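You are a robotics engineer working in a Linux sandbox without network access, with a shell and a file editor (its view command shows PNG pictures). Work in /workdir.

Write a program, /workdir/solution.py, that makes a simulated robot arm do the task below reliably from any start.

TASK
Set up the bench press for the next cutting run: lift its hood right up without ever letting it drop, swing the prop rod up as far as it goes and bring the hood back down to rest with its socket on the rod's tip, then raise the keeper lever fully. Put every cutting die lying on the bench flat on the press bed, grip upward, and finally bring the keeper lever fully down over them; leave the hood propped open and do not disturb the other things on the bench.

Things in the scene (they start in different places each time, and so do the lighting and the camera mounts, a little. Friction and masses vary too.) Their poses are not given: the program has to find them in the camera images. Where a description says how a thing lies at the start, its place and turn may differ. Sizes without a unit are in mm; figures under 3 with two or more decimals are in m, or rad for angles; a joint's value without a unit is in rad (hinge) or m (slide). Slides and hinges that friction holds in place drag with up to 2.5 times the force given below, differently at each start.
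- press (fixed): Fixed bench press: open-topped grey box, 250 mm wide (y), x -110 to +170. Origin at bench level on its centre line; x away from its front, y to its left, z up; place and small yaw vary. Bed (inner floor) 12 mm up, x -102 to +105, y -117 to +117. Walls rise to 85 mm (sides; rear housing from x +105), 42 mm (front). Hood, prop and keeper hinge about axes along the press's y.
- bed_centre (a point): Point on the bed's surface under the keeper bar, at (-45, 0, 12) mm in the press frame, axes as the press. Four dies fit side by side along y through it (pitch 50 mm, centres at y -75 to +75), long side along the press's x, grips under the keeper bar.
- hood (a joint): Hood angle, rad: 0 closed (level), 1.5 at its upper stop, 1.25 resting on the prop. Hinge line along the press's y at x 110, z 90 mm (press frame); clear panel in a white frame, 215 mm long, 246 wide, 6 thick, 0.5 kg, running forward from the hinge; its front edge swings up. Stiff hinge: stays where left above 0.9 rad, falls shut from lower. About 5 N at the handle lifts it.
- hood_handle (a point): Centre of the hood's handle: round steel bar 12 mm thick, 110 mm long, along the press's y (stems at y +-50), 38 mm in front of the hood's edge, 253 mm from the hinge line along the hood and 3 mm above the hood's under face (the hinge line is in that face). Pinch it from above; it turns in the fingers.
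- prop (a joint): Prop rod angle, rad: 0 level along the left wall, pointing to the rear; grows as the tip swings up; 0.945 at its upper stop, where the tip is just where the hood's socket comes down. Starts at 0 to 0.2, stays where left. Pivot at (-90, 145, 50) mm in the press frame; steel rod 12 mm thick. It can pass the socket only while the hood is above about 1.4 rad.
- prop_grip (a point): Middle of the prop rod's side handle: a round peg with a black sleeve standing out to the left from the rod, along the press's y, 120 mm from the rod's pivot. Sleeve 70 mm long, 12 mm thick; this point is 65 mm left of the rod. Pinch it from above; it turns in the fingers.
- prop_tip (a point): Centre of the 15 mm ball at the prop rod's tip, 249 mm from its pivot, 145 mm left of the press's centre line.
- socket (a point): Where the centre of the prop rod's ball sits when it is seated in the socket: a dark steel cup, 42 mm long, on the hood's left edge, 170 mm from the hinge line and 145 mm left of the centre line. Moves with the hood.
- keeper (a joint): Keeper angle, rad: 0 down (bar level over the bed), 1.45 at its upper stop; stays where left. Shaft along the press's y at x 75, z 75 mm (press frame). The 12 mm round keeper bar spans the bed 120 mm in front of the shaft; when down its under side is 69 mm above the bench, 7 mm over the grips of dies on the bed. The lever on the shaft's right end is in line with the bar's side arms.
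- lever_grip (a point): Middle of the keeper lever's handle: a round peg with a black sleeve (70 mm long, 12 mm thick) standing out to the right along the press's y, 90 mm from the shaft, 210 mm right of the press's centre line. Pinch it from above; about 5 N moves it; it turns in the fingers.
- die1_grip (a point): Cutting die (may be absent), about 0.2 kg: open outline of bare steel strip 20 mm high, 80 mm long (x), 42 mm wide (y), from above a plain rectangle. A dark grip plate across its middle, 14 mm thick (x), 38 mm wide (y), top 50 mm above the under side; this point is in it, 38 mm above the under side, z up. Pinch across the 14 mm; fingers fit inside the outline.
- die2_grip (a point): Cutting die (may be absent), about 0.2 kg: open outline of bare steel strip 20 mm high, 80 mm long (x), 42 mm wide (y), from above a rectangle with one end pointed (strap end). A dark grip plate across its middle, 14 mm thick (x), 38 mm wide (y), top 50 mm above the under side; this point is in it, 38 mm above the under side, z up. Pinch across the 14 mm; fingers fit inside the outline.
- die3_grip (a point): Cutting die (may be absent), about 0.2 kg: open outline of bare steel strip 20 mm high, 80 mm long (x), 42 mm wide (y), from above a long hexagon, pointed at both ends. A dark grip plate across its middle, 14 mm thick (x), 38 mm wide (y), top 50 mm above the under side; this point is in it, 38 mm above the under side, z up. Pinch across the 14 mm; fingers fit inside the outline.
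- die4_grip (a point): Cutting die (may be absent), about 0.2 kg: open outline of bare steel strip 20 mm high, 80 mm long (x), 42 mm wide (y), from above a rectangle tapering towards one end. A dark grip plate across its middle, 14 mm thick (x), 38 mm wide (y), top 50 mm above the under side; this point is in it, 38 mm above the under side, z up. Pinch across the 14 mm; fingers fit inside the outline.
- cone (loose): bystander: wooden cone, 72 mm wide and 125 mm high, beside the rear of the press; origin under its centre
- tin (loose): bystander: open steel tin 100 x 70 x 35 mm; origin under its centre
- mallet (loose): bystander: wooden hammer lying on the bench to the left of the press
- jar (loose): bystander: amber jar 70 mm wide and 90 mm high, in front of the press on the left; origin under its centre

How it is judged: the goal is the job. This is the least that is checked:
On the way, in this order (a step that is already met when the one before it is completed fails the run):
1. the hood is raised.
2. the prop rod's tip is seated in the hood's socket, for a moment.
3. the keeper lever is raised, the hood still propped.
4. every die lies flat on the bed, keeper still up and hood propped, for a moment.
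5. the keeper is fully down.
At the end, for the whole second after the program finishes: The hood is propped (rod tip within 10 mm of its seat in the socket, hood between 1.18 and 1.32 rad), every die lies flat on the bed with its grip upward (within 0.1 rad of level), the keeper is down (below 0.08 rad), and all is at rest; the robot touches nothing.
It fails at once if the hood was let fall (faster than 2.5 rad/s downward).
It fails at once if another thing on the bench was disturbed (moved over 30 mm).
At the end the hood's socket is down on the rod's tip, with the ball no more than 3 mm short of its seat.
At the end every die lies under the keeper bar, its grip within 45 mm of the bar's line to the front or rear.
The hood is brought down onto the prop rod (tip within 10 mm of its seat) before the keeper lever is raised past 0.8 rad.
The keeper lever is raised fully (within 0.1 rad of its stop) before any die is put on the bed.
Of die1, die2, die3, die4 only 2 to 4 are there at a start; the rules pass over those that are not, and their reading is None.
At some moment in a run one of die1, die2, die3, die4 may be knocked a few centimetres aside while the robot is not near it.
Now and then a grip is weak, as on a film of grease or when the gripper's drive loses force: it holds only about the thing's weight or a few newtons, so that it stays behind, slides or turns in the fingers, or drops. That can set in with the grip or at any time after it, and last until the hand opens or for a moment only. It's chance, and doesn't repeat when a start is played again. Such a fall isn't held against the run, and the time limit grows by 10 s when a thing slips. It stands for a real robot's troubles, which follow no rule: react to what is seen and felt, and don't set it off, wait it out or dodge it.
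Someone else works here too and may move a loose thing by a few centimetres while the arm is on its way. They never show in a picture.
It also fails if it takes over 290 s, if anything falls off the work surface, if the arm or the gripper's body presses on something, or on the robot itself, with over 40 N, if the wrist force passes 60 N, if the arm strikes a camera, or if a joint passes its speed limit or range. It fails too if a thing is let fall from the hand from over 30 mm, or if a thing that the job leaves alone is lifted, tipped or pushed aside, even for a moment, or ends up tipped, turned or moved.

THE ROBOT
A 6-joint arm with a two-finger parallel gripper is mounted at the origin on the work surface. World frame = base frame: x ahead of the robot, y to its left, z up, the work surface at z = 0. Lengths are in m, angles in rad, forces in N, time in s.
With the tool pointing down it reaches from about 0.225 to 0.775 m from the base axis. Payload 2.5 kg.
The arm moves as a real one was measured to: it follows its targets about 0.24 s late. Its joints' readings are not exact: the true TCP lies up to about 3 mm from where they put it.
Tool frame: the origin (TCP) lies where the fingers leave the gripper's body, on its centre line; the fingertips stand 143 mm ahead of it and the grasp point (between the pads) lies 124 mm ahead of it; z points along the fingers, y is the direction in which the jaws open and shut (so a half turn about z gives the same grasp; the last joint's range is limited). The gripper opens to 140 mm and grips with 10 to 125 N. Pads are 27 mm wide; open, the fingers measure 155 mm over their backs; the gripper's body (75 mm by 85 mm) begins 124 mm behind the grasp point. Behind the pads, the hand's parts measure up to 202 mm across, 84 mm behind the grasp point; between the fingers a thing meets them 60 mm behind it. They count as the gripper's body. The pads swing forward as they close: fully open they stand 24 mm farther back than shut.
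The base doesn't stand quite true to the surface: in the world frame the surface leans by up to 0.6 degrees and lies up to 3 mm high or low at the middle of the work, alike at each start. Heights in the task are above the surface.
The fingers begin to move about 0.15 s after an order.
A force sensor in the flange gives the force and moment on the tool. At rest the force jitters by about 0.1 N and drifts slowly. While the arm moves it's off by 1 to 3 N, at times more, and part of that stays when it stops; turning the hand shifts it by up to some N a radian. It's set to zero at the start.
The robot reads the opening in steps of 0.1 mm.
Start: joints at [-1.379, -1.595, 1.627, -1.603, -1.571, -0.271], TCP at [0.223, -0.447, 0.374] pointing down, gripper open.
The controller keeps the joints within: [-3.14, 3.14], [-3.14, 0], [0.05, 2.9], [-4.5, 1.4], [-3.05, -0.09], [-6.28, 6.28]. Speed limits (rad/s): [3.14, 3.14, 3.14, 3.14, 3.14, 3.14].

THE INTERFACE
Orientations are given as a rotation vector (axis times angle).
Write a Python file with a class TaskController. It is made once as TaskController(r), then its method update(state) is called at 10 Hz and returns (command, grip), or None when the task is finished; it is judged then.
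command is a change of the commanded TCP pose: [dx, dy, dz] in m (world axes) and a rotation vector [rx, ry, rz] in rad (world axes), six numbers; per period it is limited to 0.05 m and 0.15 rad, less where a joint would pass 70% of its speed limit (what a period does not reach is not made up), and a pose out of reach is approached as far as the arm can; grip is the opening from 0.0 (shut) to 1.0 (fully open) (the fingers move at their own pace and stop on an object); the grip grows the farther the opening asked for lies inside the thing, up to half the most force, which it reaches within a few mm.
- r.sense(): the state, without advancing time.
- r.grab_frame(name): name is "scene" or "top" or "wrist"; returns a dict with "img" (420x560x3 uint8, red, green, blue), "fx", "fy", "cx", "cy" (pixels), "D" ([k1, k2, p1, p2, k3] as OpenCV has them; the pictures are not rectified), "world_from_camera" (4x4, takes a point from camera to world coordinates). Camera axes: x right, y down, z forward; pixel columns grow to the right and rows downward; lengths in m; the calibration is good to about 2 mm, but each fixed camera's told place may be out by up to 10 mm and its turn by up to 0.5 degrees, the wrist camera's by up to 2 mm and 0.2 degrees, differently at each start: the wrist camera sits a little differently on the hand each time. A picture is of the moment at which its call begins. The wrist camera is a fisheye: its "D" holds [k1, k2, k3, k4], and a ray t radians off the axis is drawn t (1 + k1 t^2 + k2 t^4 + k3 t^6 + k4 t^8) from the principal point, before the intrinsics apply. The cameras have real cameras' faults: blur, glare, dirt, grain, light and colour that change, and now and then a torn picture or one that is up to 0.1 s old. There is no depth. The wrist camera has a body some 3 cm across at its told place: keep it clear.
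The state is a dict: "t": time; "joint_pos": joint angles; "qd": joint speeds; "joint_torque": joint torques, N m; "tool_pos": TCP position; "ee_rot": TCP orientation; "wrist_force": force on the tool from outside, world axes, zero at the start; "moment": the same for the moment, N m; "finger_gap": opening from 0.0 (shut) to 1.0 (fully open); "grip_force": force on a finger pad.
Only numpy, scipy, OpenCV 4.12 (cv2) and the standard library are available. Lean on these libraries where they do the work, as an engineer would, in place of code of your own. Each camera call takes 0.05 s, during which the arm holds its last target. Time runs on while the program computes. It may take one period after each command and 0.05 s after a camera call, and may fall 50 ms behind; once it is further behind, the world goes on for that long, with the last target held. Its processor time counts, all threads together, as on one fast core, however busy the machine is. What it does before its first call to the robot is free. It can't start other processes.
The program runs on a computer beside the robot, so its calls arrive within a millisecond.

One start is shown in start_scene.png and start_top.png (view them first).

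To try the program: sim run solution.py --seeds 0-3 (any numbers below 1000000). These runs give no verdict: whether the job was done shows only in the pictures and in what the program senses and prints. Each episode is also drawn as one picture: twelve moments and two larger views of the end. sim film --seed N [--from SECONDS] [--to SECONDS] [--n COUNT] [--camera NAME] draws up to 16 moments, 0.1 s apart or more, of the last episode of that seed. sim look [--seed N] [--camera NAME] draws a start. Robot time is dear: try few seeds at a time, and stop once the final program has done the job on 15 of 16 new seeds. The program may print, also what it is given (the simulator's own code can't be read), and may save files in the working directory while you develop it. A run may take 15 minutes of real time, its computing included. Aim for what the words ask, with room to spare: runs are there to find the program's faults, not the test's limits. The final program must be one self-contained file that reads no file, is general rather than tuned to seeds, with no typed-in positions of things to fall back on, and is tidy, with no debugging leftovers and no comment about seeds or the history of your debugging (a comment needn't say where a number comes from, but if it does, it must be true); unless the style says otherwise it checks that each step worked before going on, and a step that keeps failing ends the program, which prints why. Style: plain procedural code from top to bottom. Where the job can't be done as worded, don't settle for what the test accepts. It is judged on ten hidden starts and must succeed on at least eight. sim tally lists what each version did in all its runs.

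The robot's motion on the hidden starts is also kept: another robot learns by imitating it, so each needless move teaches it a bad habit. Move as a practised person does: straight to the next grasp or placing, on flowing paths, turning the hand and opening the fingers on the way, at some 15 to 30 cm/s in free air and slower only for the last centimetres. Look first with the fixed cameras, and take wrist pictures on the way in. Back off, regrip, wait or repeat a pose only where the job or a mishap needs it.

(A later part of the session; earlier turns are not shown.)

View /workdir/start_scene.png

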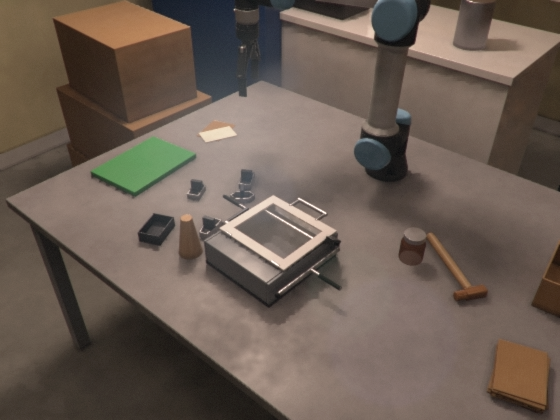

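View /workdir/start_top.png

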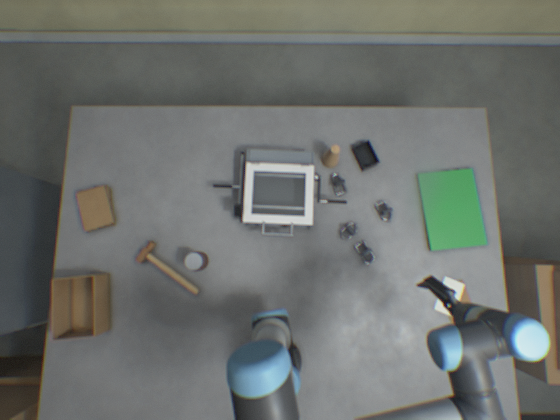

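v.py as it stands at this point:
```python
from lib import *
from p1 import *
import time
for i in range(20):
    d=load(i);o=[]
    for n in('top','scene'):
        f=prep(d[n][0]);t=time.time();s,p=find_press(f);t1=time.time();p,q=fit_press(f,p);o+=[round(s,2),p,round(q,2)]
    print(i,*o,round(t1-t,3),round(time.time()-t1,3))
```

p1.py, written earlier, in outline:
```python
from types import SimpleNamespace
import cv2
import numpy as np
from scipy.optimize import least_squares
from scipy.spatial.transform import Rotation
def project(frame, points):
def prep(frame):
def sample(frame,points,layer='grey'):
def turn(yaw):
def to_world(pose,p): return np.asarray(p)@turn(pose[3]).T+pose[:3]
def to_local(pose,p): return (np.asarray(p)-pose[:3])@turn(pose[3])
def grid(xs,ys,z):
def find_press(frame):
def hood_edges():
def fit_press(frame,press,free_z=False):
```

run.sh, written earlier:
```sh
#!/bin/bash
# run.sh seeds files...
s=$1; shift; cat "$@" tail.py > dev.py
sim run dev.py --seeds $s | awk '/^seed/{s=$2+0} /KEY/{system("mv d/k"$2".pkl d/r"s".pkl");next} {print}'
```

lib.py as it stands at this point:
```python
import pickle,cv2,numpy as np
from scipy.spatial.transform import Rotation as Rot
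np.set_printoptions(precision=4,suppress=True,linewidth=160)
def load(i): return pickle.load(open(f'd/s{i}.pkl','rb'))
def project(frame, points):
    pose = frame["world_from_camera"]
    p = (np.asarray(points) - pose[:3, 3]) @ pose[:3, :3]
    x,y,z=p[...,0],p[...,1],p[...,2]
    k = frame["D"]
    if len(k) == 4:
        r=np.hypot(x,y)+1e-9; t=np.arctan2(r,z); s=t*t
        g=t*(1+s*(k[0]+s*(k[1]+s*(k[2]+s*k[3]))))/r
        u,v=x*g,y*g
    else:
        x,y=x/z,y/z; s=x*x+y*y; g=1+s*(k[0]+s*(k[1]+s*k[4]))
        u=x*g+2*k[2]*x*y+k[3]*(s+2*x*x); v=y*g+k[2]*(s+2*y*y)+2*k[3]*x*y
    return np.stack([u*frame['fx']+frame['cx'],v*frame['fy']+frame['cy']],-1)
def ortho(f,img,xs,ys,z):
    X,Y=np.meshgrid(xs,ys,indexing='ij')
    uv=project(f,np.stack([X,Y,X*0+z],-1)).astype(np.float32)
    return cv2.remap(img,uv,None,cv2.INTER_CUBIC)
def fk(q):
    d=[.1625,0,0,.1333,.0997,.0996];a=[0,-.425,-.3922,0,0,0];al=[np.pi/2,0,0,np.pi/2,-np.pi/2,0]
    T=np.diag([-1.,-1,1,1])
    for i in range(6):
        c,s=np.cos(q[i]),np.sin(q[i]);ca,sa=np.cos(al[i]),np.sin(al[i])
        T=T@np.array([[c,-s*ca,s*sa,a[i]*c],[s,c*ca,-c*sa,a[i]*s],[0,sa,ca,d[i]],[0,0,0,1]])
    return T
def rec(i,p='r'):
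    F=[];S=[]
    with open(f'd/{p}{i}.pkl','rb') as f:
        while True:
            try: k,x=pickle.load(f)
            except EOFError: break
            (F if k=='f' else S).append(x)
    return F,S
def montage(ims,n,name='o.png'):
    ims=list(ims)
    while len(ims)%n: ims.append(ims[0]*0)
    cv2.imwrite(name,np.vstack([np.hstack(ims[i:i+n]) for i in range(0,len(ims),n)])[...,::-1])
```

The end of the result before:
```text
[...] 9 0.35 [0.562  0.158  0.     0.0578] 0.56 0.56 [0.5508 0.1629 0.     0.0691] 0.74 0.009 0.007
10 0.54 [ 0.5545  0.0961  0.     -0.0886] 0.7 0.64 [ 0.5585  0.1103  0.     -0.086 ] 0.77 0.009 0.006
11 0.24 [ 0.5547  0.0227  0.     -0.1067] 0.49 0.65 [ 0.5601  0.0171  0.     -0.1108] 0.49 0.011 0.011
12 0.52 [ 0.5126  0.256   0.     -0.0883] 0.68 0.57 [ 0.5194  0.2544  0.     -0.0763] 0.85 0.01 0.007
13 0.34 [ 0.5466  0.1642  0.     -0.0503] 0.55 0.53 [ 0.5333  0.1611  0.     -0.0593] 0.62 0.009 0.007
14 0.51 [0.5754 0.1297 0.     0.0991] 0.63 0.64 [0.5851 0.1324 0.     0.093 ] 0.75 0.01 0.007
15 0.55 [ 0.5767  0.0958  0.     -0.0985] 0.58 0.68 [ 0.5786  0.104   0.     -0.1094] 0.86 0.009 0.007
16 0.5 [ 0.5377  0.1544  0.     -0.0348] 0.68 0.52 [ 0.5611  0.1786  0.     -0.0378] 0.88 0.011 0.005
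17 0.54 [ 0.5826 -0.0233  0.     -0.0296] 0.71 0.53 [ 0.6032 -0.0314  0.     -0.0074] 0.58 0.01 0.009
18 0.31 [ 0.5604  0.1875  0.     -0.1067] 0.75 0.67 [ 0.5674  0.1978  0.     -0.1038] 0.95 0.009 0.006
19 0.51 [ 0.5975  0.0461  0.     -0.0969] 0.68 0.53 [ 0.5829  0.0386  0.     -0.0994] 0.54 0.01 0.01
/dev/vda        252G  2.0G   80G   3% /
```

```bash
cd /workdir; ./run.sh 0-2 p1.py m1.py; ./run.sh 6 p1.py m1.py; for i in 0 1 2 6; do cp d/r$i.pkl d/a$i.pkl; done
cat > v.py <<'E'
from lib import *
F,S=rec(2,'a');W=[f for f in F if f['name']=='wrist'];print(len(W))
montage([W[int(i)]['img'] for i in np.linspace(8,len(W)-1,12)],3)
for s in S[:45]:
    R=Rot.from_rotvec(s['ee_rot']);print(round(s['t'],2),s['cpos'],s['tool_pos']+R.apply([0,0,.124])-s['cpos'],s['wrist_force'],s['finger_gap']*140)
E
python3 v.py
```

View /workdir/o.png

```text
seed 0: ran (14.8 s)
  peaks (forces smoothed over 0.04 s; joint_speed as a share of its limit): {'wrist_N': 0.85, 'joint_speed': 0.21}
  printed:
    [ 0.5865  0.0305  0.     -0.1176]
seed 1: ran (14.65 s)
  peaks (forces smoothed over 0.04 s; joint_speed as a share of its limit): {'wrist_N': 0.85, 'joint_speed': 0.18}
  printed:
    [0.5938 0.0537 0.     0.1028]
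seed 2: stopped at 14.75 s: the program stopped with an error, or used up its computing time (14.75 s)
  peaks (forces smoothed over 0.04 s; joint_speed as a share of its limit): {'wrist_N': 0.85, 'joint_speed': 0.22}; upsets: ['die1 was moved 19 mm at 11.4 s']
  printed:
    Traceback (most recent call last):
      File "/workdir/dev.py", line 133, in update
        for n in('top','scene','wrist'): s.r.grab_frame(n)
                                         ~~~~~~~~~~~~~~^^^
      File "/workdir/dev.py", line 124, in grab_frame
        s.put(('f',dict(f,name=n,t=st['t'],st=st))); return f
        ~~~~~^^^^^^^^^^^^^^^^^^^^^^^^^^^^^^^^^^^^^^
      File "/workdir/dev.py", line 117, in put
        def put(s,x): _pk.dump(x,s.f); s.f.flush()
                      ~~~~~~~~^^^^^^^
    OSError: [Errno 27] File too large
    [ 0.5559  0.1238  0.     -0.1106]
seed 0 drawn, picture: /workdir/pics/film_23_0.png
seed 1 drawn, picture: /workdir/pics/film_23_1.png
seed 2 drawn, picture: /workdir/pics/film_23_2.png
3 run
seed 6: ran (15.7 s)
  peaks (forces smoothed over 0.04 s; joint_speed as a share of its limit): {'wrist_N': 0.86, 'joint_speed': 0.21}
  printed:
    [ 0.5597  0.1098  0.     -0.0342]
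seed 6 drawn, picture: /workdir/pics/film_24_6.png
1 run
Traceback (most recent call last):
  File "/workdir/v.py", line 2, in <module>
    F,S=rec(2,'a');W=[f for f in F if f['name']=='wrist'];print(len(W))
        ~~~^^^^^^^
  File "/workdir/lib.py", line 33, in rec
    try: k,x=pickle.load(f)
             ~~~~~~~~~~~^^^
_pickle.UnpicklingError: pickle data was truncated
```

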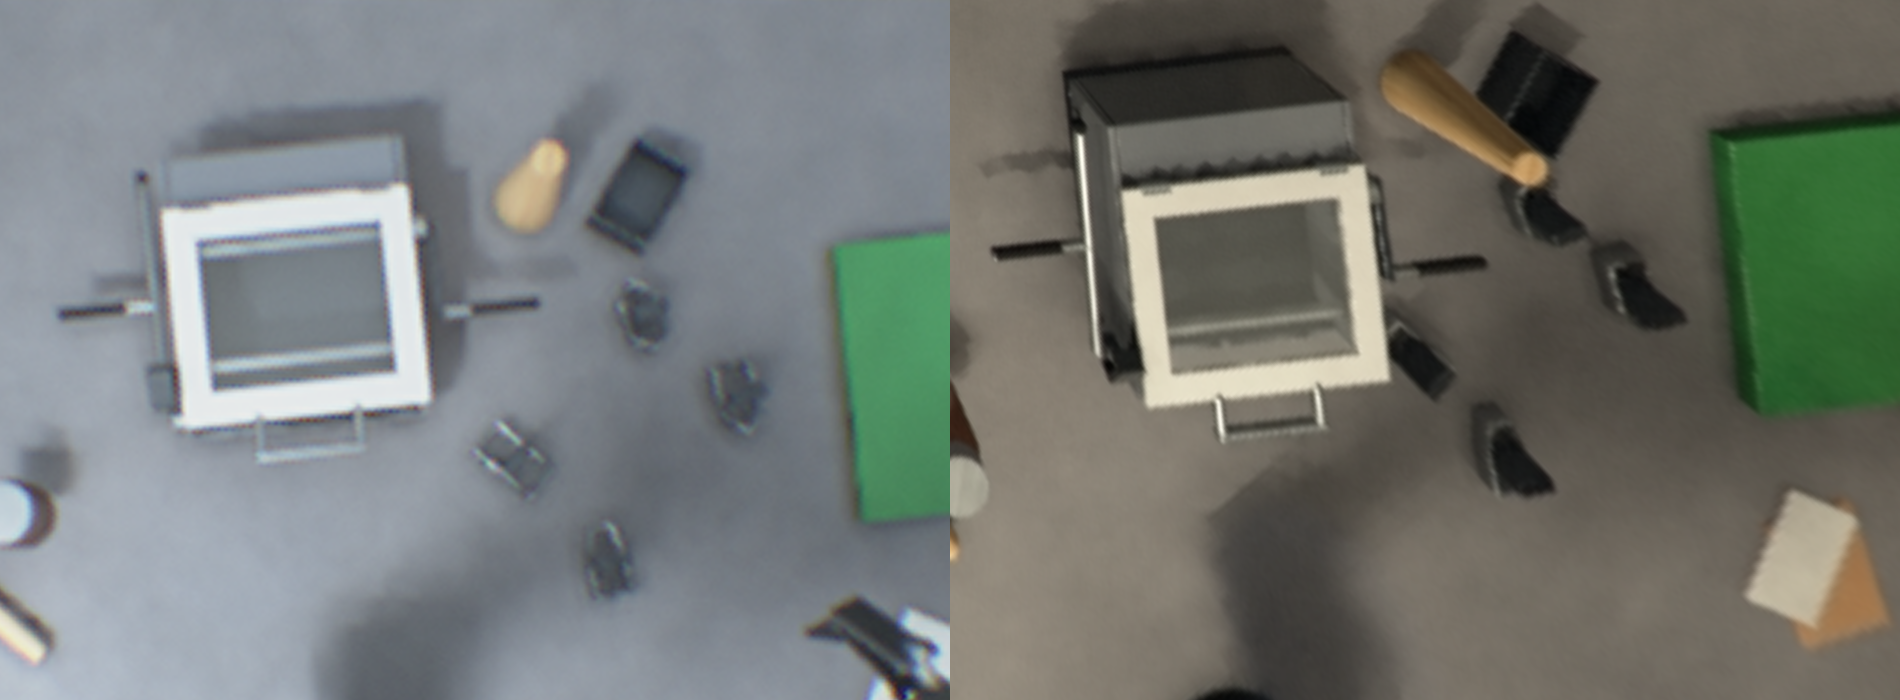

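```bash
cd /workdir; sed -i "s/except EOFError: break/except (EOFError,pickle.UnpicklingError): break\n            if k=='f' and x['img'].ndim<3: x['img']=cv2.imdecode(x['img'],1)[...,::-1].copy()/" lib.py
sed -i "s/dict(f,name=n,/dict(f,img=cv2.imencode('.jpg',cv2.cvtColor(f['img'],cv2.COLOR_RGB2BGR),[1,97])[1],name=n,/" tail.py; python3 v.py
```

View /workdir/o.png

```text
92
0.0 [ 0.226  -0.4389  0.2497] [-0.0028 -0.0085  0.0006] [0. 0. 0.] 139.94400000000002
0.25 [ 0.2316 -0.4218  0.2485] [-0.0082 -0.0254  0.0017] [ 0.1439 -0.8729  0.0792] 139.94400000000002
0.4 [ 0.2393 -0.398   0.2469] [-0.0144 -0.0444  0.003 ] [-0.1728 -1.1766 -0.2232] 117.69099999999999
0.55 [ 0.247  -0.3743  0.2453] [-0.0182 -0.0565  0.0039] [-0.332  -1.1802  0.3745] 80.20599999999999
0.7 [ 0.2547 -0.3506  0.2436] [-0.0196 -0.0614  0.0044] [ 0.5541 -0.2622 -0.0989] 42.602
0.85 [ 0.2624 -0.3269  0.242 ] [-0.02   -0.063   0.0046] [-0.4452 -0.7669  0.1894] 39.983999999999995
1.0 [ 0.2701 -0.3031  0.2404] [-0.0201 -0.0635  0.0047] [-0.3979 -0.5368  0.4978] 39.983999999999995
1.15 [ 0.2778 -0.2794  0.2388] [-0.0201 -0.0636  0.0047] [-0.5253 -1.5282  0.864 ] 39.983999999999995
1.3 [ 0.2855 -0.2557  0.2371] [-0.02   -0.0636  0.0046] [-0.458  -1.6376 -0.1511] 39.983999999999995
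1.45 [ 0.2932 -0.232   0.2355] [-0.02   -0.0636  0.0046] [-0.2648 -1.1341 -0.5266] 39.983999999999995
1.6 [ 0.3009 -0.2082  0.2339] [-0.02   -0.0636  0.0046] [-0.2309 -0.474  -0.1129] 39.983999999999995
1.75 [ 0.3086 -0.1845  0.2322] [-0.0199 -0.0636  0.0045] [-0.3857 -2.1023 -0.5836] 39.983999999999995
1.9 [ 0.3163 -0.1608  0.2306] [-0.0199 -0.0637  0.0045] [-0.7426 -0.9666  1.0025] 39.983999999999995
2.05 [ 0.324 -0.137  0.229] [-0.0199 -0.0637  0.0045] [-0.2732 -2.1648 -0.0192] 39.983999999999995
2.2 [ 0.3317 -0.1133  0.2274] [-0.0199 -0.0637  0.0044] [-1.1068 -0.8712 -0.2452] 39.983999999999995
2.35 [ 0.3394 -0.0896  0.2257] [-0.0198 -0.0638  0.0045] [-0.3553 -0.9173 -0.0335] 39.983999999999995
2.5 [ 0.3471 -0.0659  0.2241] [-0.0199 -0.0638  0.0044] [-0.6765 -1.4798 -0.4457] 39.983999999999995
2.65 [ 0.3548 -0.0421  0.2225] [-0.0199 -0.0639  0.0044] [-0.5328 -0.9965 -0.3171] 39.983999999999995
2.8 [ 0.3625 -0.0184  0.2208] [-0.0199 -0.0639  0.0044] [-1.0866 -1.3467 -0.7201] 39.983999999999995
2.95 [0.3702 0.0053 0.2192] [-0.0199 -0.064   0.0044] [-0.8594 -1.8097  0.0004] 39.983999999999995
3.1 [0.3779 0.0291 0.2176] [-0.0199 -0.064   0.0044] [-0.44   -1.2213 -0.3652] 39.983999999999995
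3.25 [0.3856 0.0528 0.216 ] [-0.0199 -0.0641  0.0045] [-0.8496 -1.8849  0.0899] 39.983999999999995
3.4 [0.3933 0.0765 0.2143] [-0.02   -0.0641  0.0045] [-0.5121 -1.346  -0.0422] 39.983999999999995
3.55 [0.401  0.1002 0.2127] [-0.02   -0.0642  0.0045] [-0.4713 -1.261   0.2128] 39.983999999999995
3.7 [0.4087 0.124  0.2111] [-0.02   -0.0642  0.0045] [-0.9879 -1.893   0.3747] 39.983999999999995
3.85 [0.4138 0.1396 0.2064] [-0.0174 -0.0561  0.0076] [-0.9548 -1.4854  1.246 ] 39.983999999999995
4.0 [0.4163 0.1472 0.199 ] [-0.0122 -0.0402  0.0133] [-0.0674 -0.6764  0.1996] 39.983999999999995
4.15 [0.416  0.1464 0.1892] [-0.0059 -0.0199  0.0198] [-1.5153 -1.2396  0.0612] 39.983999999999995
4.3 [0.4156 0.1452 0.1793] [-0.0016 -0.0059  0.024 ] [ 0.0378 -0.9939  0.2774] 39.983999999999995
4.45 [0.4152 0.1439 0.1694] [0.0003 0.0004 0.0257] [-0.3863 -0.1045  0.6276] 39.983999999999995
4.6 [0.4148 0.1427 0.1595] [0.0009 0.0025 0.0263] [-0.4607 -1.1793  0.5275] 39.983999999999995
4.75 [0.4144 0.1414 0.1495] [0.0011 0.0031 0.0265] [-0.6136 -0.9034  0.0047] 39.983999999999995
4.9 [0.414  0.1402 0.1396] [0.0012 0.0033 0.0265] [-0.805  -1.4245  0.0851] 39.983999999999995
5.05 [0.4138 0.1396 0.135 ] [0.001  0.0027 0.0213] [-1.3359 -1.1694  0.0705] 39.983999999999995
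5.2 [0.4138 0.1396 0.135 ] [0.0005 0.0014 0.0115] [-1.053  -1.0876 -0.3882] 39.983999999999995
5.35 [0.4138 0.1396 0.135 ] [0.0002 0.0006 0.0044] [-1.4081 -1.0431  0.2134] 39.983999999999995
5.5 [0.4138 0.1396 0.135 ] [0.     0.0002 0.0014] [-1.4859 -1.2532  0.1603] 39.983999999999995
5.65 [0.4138 0.1396 0.135 ] [0.     0.     0.0004] [-1.1337 -0.9002  0.0806] 39.983999999999995
5.8 [0.4138 0.1396 0.135 ] [0.     0.     0.0001] [-1.0478 -1.3451  0.6404] 39.983999999999995
5.95 [0.4138 0.1396 0.135 ] [ 0.     -0.      0.0001] [-1.3549 -1.0314  0.6377] 39.983999999999995
6.1 [0.4138 0.1396 0.135 ] [-0. -0.  0.] [-1.0473 -1.043   0.6961] 39.983999999999995
6.25 [0.4138 0.1396 0.135 ] [ 0. -0.  0.] [-1.0495 -1.2815  0.4583] 39.983999999999995
6.4 [0.4139 0.1306 0.1356] [-0.0001  0.009  -0.0006] [-1.3818 -1.3062  0.7066] 39.983999999999995
6.55 [0.4142 0.1156 0.1365] [-0.0004  0.0237 -0.0015] [-0.8092 -0.6395  0.4966] 39.983999999999995
6.7 [0.4144 0.1007 0.1375] [-0.0005  0.0339 -0.0022] [-0.3699 -0.5482 -0.506 ] 39.983999999999995
```

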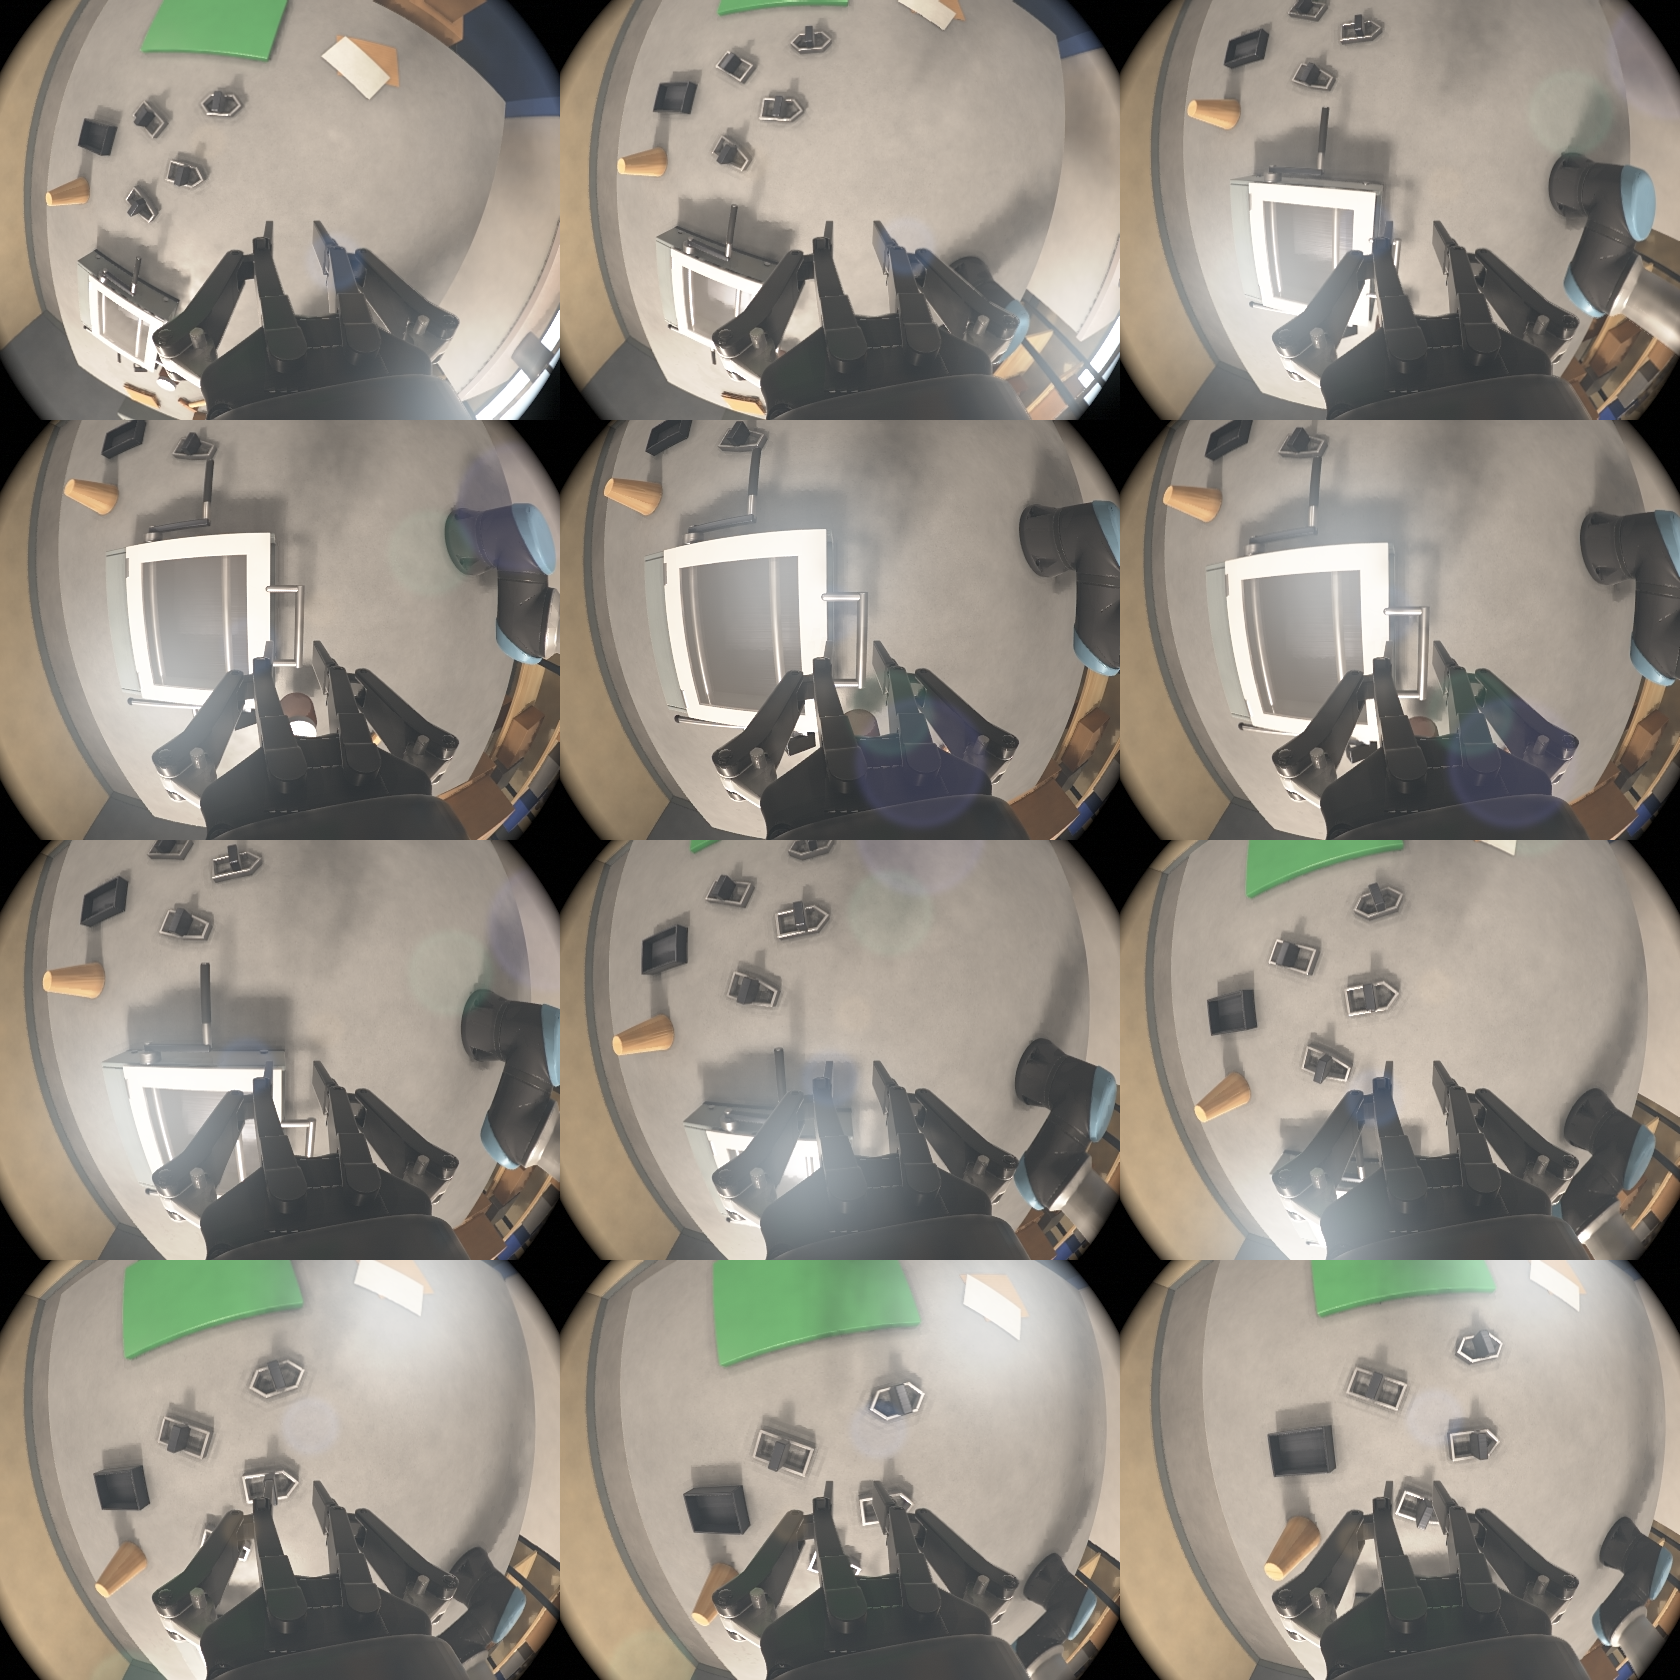

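```bash
cd /workdir; cat > v.py <<'E'
from lib import *
from p1 import *
ims=[];im2=[]
for s in (0,1,2,6):
    F,S=rec(s,'a');W=[prep(f) for f in F if f['name']=='wrist']
    f=prep(F[0]);p0,_=fit_press(f,find_press(f)[1])
    k=int(np.argmin([f['world_from_camera'][2,3] for f in W[:45]]))
    p,_=fit_press(W[k],p0);p,_=fit_press(W[k],p,True);print(s,p0,p)
    for f in W[k-22:k-2:2]:
        print('  ',to_local(p,f['world_from_camera'][:3,3]),*fit_press(f,p,True),*fit_press(f,p))
    uv=project(W[k-8],to_world(p,grid(np.arange(.14,-.16,-.0005),np.arange(.15,-.25,-.0005),.096))).astype(np.float32)
    im=cv2.remap(W[k-8]['img'],uv,None,cv2.INTER_CUBIC)
    for q in hood_edges()[0].tolist()+[[-.143,y,0] for y in (-.05,0,.05)]: cv2.circle(im,(round((.15-q[1])/.0005),round((.14-q[0])/.0005)),1,(255,0,0),-1)
    ims.append(im)
    f=W[-22];im2.append(ortho(f,f['img'],np.arange(.66,.3,-.0005),np.arange(-.12,-.55,-.0005),.02))
montage(ims,2);montage(im2,2,'w.png')
E
python3 v.py
```

View /workdir/o.png

View /workdir/w.png

```text
0 [ 0.5865  0.0305  0.     -0.1176] [ 0.5765  0.0308  0.0009 -0.1219]
   [-0.1558 -0.2435  0.4277] [ 0.5763  0.0287  0.0035 -0.1253] 0.7692307692307693 [ 0.5763  0.0287  0.0034 -0.1258] 0.7230769230769231
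   [-0.1448 -0.1975  0.424 ] [ 0.5761  0.0293  0.0034 -0.1238] 0.676923076923077 [ 0.5761  0.0294  0.0033 -0.1242] 0.6615384615384615
   [-0.134  -0.1512  0.4203] [ 0.5762  0.0301  0.0024 -0.1226] 0.7538461538461538 [ 0.5776  0.0306  0.     -0.1272] 0.7230769230769231
   [-0.1232 -0.105   0.4166] [ 0.5765  0.0308  0.0013 -0.1197] 0.8271604938271605 [ 0.577   0.0309  0.     -0.121 ] 0.7901234567901234
   [-0.1152 -0.0731  0.4072] [ 0.5765  0.0314  0.0016 -0.1201] 0.8307692307692308 [ 0.5769  0.0312  0.     -0.12  ] 0.7692307692307693
   [-0.114  -0.0674  0.3897] [ 0.5762  0.0314  0.0022 -0.1231] 0.7777777777777778 [ 0.5762  0.0314  0.0022 -0.1236] 0.7654320987654321
   [-0.1149 -0.0692  0.3701] [ 0.576   0.0313  0.0017 -0.1224] 0.7530864197530864 [ 0.5765  0.031   0.     -0.1223] 0.6666666666666666
   [-0.1159 -0.0716  0.3504] [ 0.576   0.0313  0.002  -0.1207] 0.8461538461538461 [ 0.5764  0.031   0.     -0.1167] 0.7538461538461538
   [-0.1165 -0.0729  0.3404] [ 0.5763  0.0309  0.0011 -0.1202] 0.7692307692307693 [ 0.5767  0.0307  0.     -0.1196] 0.7384615384615385
   [-0.1166 -0.0731  0.3392] [ 0.5764  0.0309  0.0011 -0.1223] 0.8 [ 0.5766  0.0308  0.     -0.1203] 0.7384615384615385
1 [0.5938 0.0537 0.     0.1028] [ 0.6006  0.0421 -0.0007  0.0999]
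   [-0.2145 -0.2126  0.429 ] [0.5993 0.0389 0.0033 0.0983] 0.8153846153846154 [0.5993 0.0389 0.0034 0.0985] 0.8
   [-0.1914 -0.1707  0.4253] [0.5997 0.0398 0.0021 0.1008] 0.8615384615384616 [0.6006 0.0406 0.     0.1027] 0.7384615384615385
   [-0.1682 -0.1287  0.4216] [0.6002 0.0407 0.0005 0.099 ] 0.654320987654321 [0.6006 0.0409 0.     0.0998] 0.6666666666666666
   [-0.1452 -0.0867  0.4179] [0.6004 0.0412 0.0004 0.0983] 0.6666666666666666 [0.6005 0.0413 0.     0.0969] 0.691358024691358
   [-0.1292 -0.0579  0.4086] [ 0.6003  0.0425 -0.0011  0.0995] 0.8307692307692308 [ 0.6002  0.0426 -0.      0.1013] 0.8461538461538461
   [-0.1267 -0.0532  0.3914] [ 0.6001  0.0423 -0.001   0.1005] 0.8 [ 0.6     0.0424 -0.      0.1019] 0.8307692307692308
   [-0.1285 -0.0559  0.372 ] [ 0.6003  0.0422 -0.0007  0.1019] 0.8307692307692308 [ 0.6     0.0423 -0.      0.104 ] 0.8153846153846154
   [-0.1307 -0.0594  0.3526] [ 0.6004  0.0422 -0.0003  0.0977] 0.8307692307692308 [ 0.6003  0.0422 -0.      0.0968] 0.8
   [-0.132  -0.0613  0.3421] [ 0.6007  0.0421 -0.0007  0.0972] 0.8923076923076924 [ 0.6003  0.0419 -0.      0.0974] 0.8769230769230769
   [-0.1322 -0.0615  0.3408] [ 0.6005  0.042  -0.0009  0.1007] 0.8 [ 0.6005  0.0418 -0.      0.0951] 0.7538461538461538
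2 [ 0.5559  0.1238  0.     -0.1106] [ 0.5441  0.1236 -0.0007 -0.1042]
   [-0.1408 -0.2468  0.4276] [ 0.546   0.1225 -0.0021 -0.1033] 0.6 [ 0.5447  0.1217  0.     -0.1081] 0.6
   [-0.1337 -0.1993  0.4244] [ 0.5432  0.1212  0.0022 -0.1044] 0.676923076923077 [ 0.5445  0.1218  0.     -0.1126] 0.6923076923076923
   [-0.1266 -0.1517  0.4212] [ 0.5436  0.1219  0.0008 -0.1081] 0.7846153846153846 [ 0.5439  0.1222  0.     -0.1084] 0.8153846153846154
   [-0.1197 -0.104   0.4179] [ 0.5446  0.1231 -0.0014 -0.1117] 0.8271604938271605 [ 0.5438  0.1231 -0.     -0.1086] 0.7283950617283951
   [-0.1143 -0.0712  0.4088] [ 0.5441  0.1238 -0.0011 -0.1072] 0.7777777777777778 [ 0.5439  0.124  -0.     -0.1072] 0.7654320987654321
   [-0.1136 -0.0652  0.3914] [ 0.544   0.1238 -0.0002 -0.1079] 0.8024691358024691 [ 0.5439  0.1238 -0.     -0.1083] 0.7654320987654321
   [-0.1143 -0.067   0.3718] [ 0.5441  0.1236 -0.0004 -0.1094] 0.7901234567901234 [ 0.544   0.1237 -0.     -0.1075] 0.7037037037037037
   [-0.1151 -0.0696  0.3521] [ 0.5443  0.1235 -0.0013 -0.1059] 0.8153846153846154 [ 0.5439  0.1237 -0.     -0.1066] 0.7230769230769231
   [-0.1156 -0.071   0.342 ] [ 0.5439  0.1237  0.0001 -0.1033] 0.6923076923076923 [ 0.5438  0.1238  0.     -0.1035] 0.7230769230769231
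   [-0.1157 -0.0711  0.3407] [ 0.5441  0.1236 -0.0008 -0.1045] 0.8 [ 0.5439  0.1238 -0.     -0.1046] 0.7076923076923077
6 [ 0.5597  0.1098  0.     -0.0342] [ 0.5581  0.1113  0.0018 -0.0321]
   [-0.1683 -0.2487  0.4257] [ 0.5578  0.108   0.0043 -0.0374] 0.6923076923076923 [ 0.558   0.1081  0.004  -0.0386] 0.6923076923076923
   [-0.1565 -0.2022  0.4224] [ 0.5579  0.1087  0.0037 -0.0359] 0.7692307692307693 [ 0.558   0.1087  0.0036 -0.0371] 0.7692307692307693
   [-0.1448 -0.1556  0.4191] [ 0.5576  0.1087  0.0042 -0.0378] 0.7230769230769231 [ 0.5575  0.1086  0.0042 -0.037 ] 0.7230769230769231
   [-0.1332 -0.109   0.4156] [ 0.5582  0.1105  0.0023 -0.0388] 0.8148148148148148 [ 0.5583  0.1106  0.0021 -0.039 ] 0.8395061728395061
   [-0.1248 -0.077   0.4065] [ 0.5583  0.1114  0.0012 -0.0349] 0.7538461538461538 [ 0.5585  0.1115 -0.     -0.0372] 0.7846153846153846
   [-0.1235 -0.0709  0.3888] [ 0.5583  0.1113  0.0013 -0.0376] 0.8769230769230769 [ 0.5584  0.1114  0.0011 -0.0389] 0.8615384615384616
   [-0.1241 -0.0719  0.3691] [ 0.5584  0.1112  0.0014 -0.037 ] 0.8769230769230769 [ 0.5585  0.1111  0.0012 -0.0377] 0.8615384615384616
   [-0.1249 -0.0736  0.3493] [ 0.5579  0.1114  0.0024 -0.0338] 0.8153846153846154 [ 0.558   0.1114  0.0023 -0.0344] 0.8
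   [-0.1254 -0.0745  0.3394] [ 0.5585  0.1111  0.0015 -0.0378] 0.8307692307692308 [ 0.5586  0.1111  0.0012 -0.0374] 0.8307692307692308
   [-0.1254 -0.0746  0.3382] [ 0.5583  0.1112  0.0016 -0.0333] 0.8 [ 0.5583  0.1111  0.0016 -0.0342] 0.7692307692307693
```

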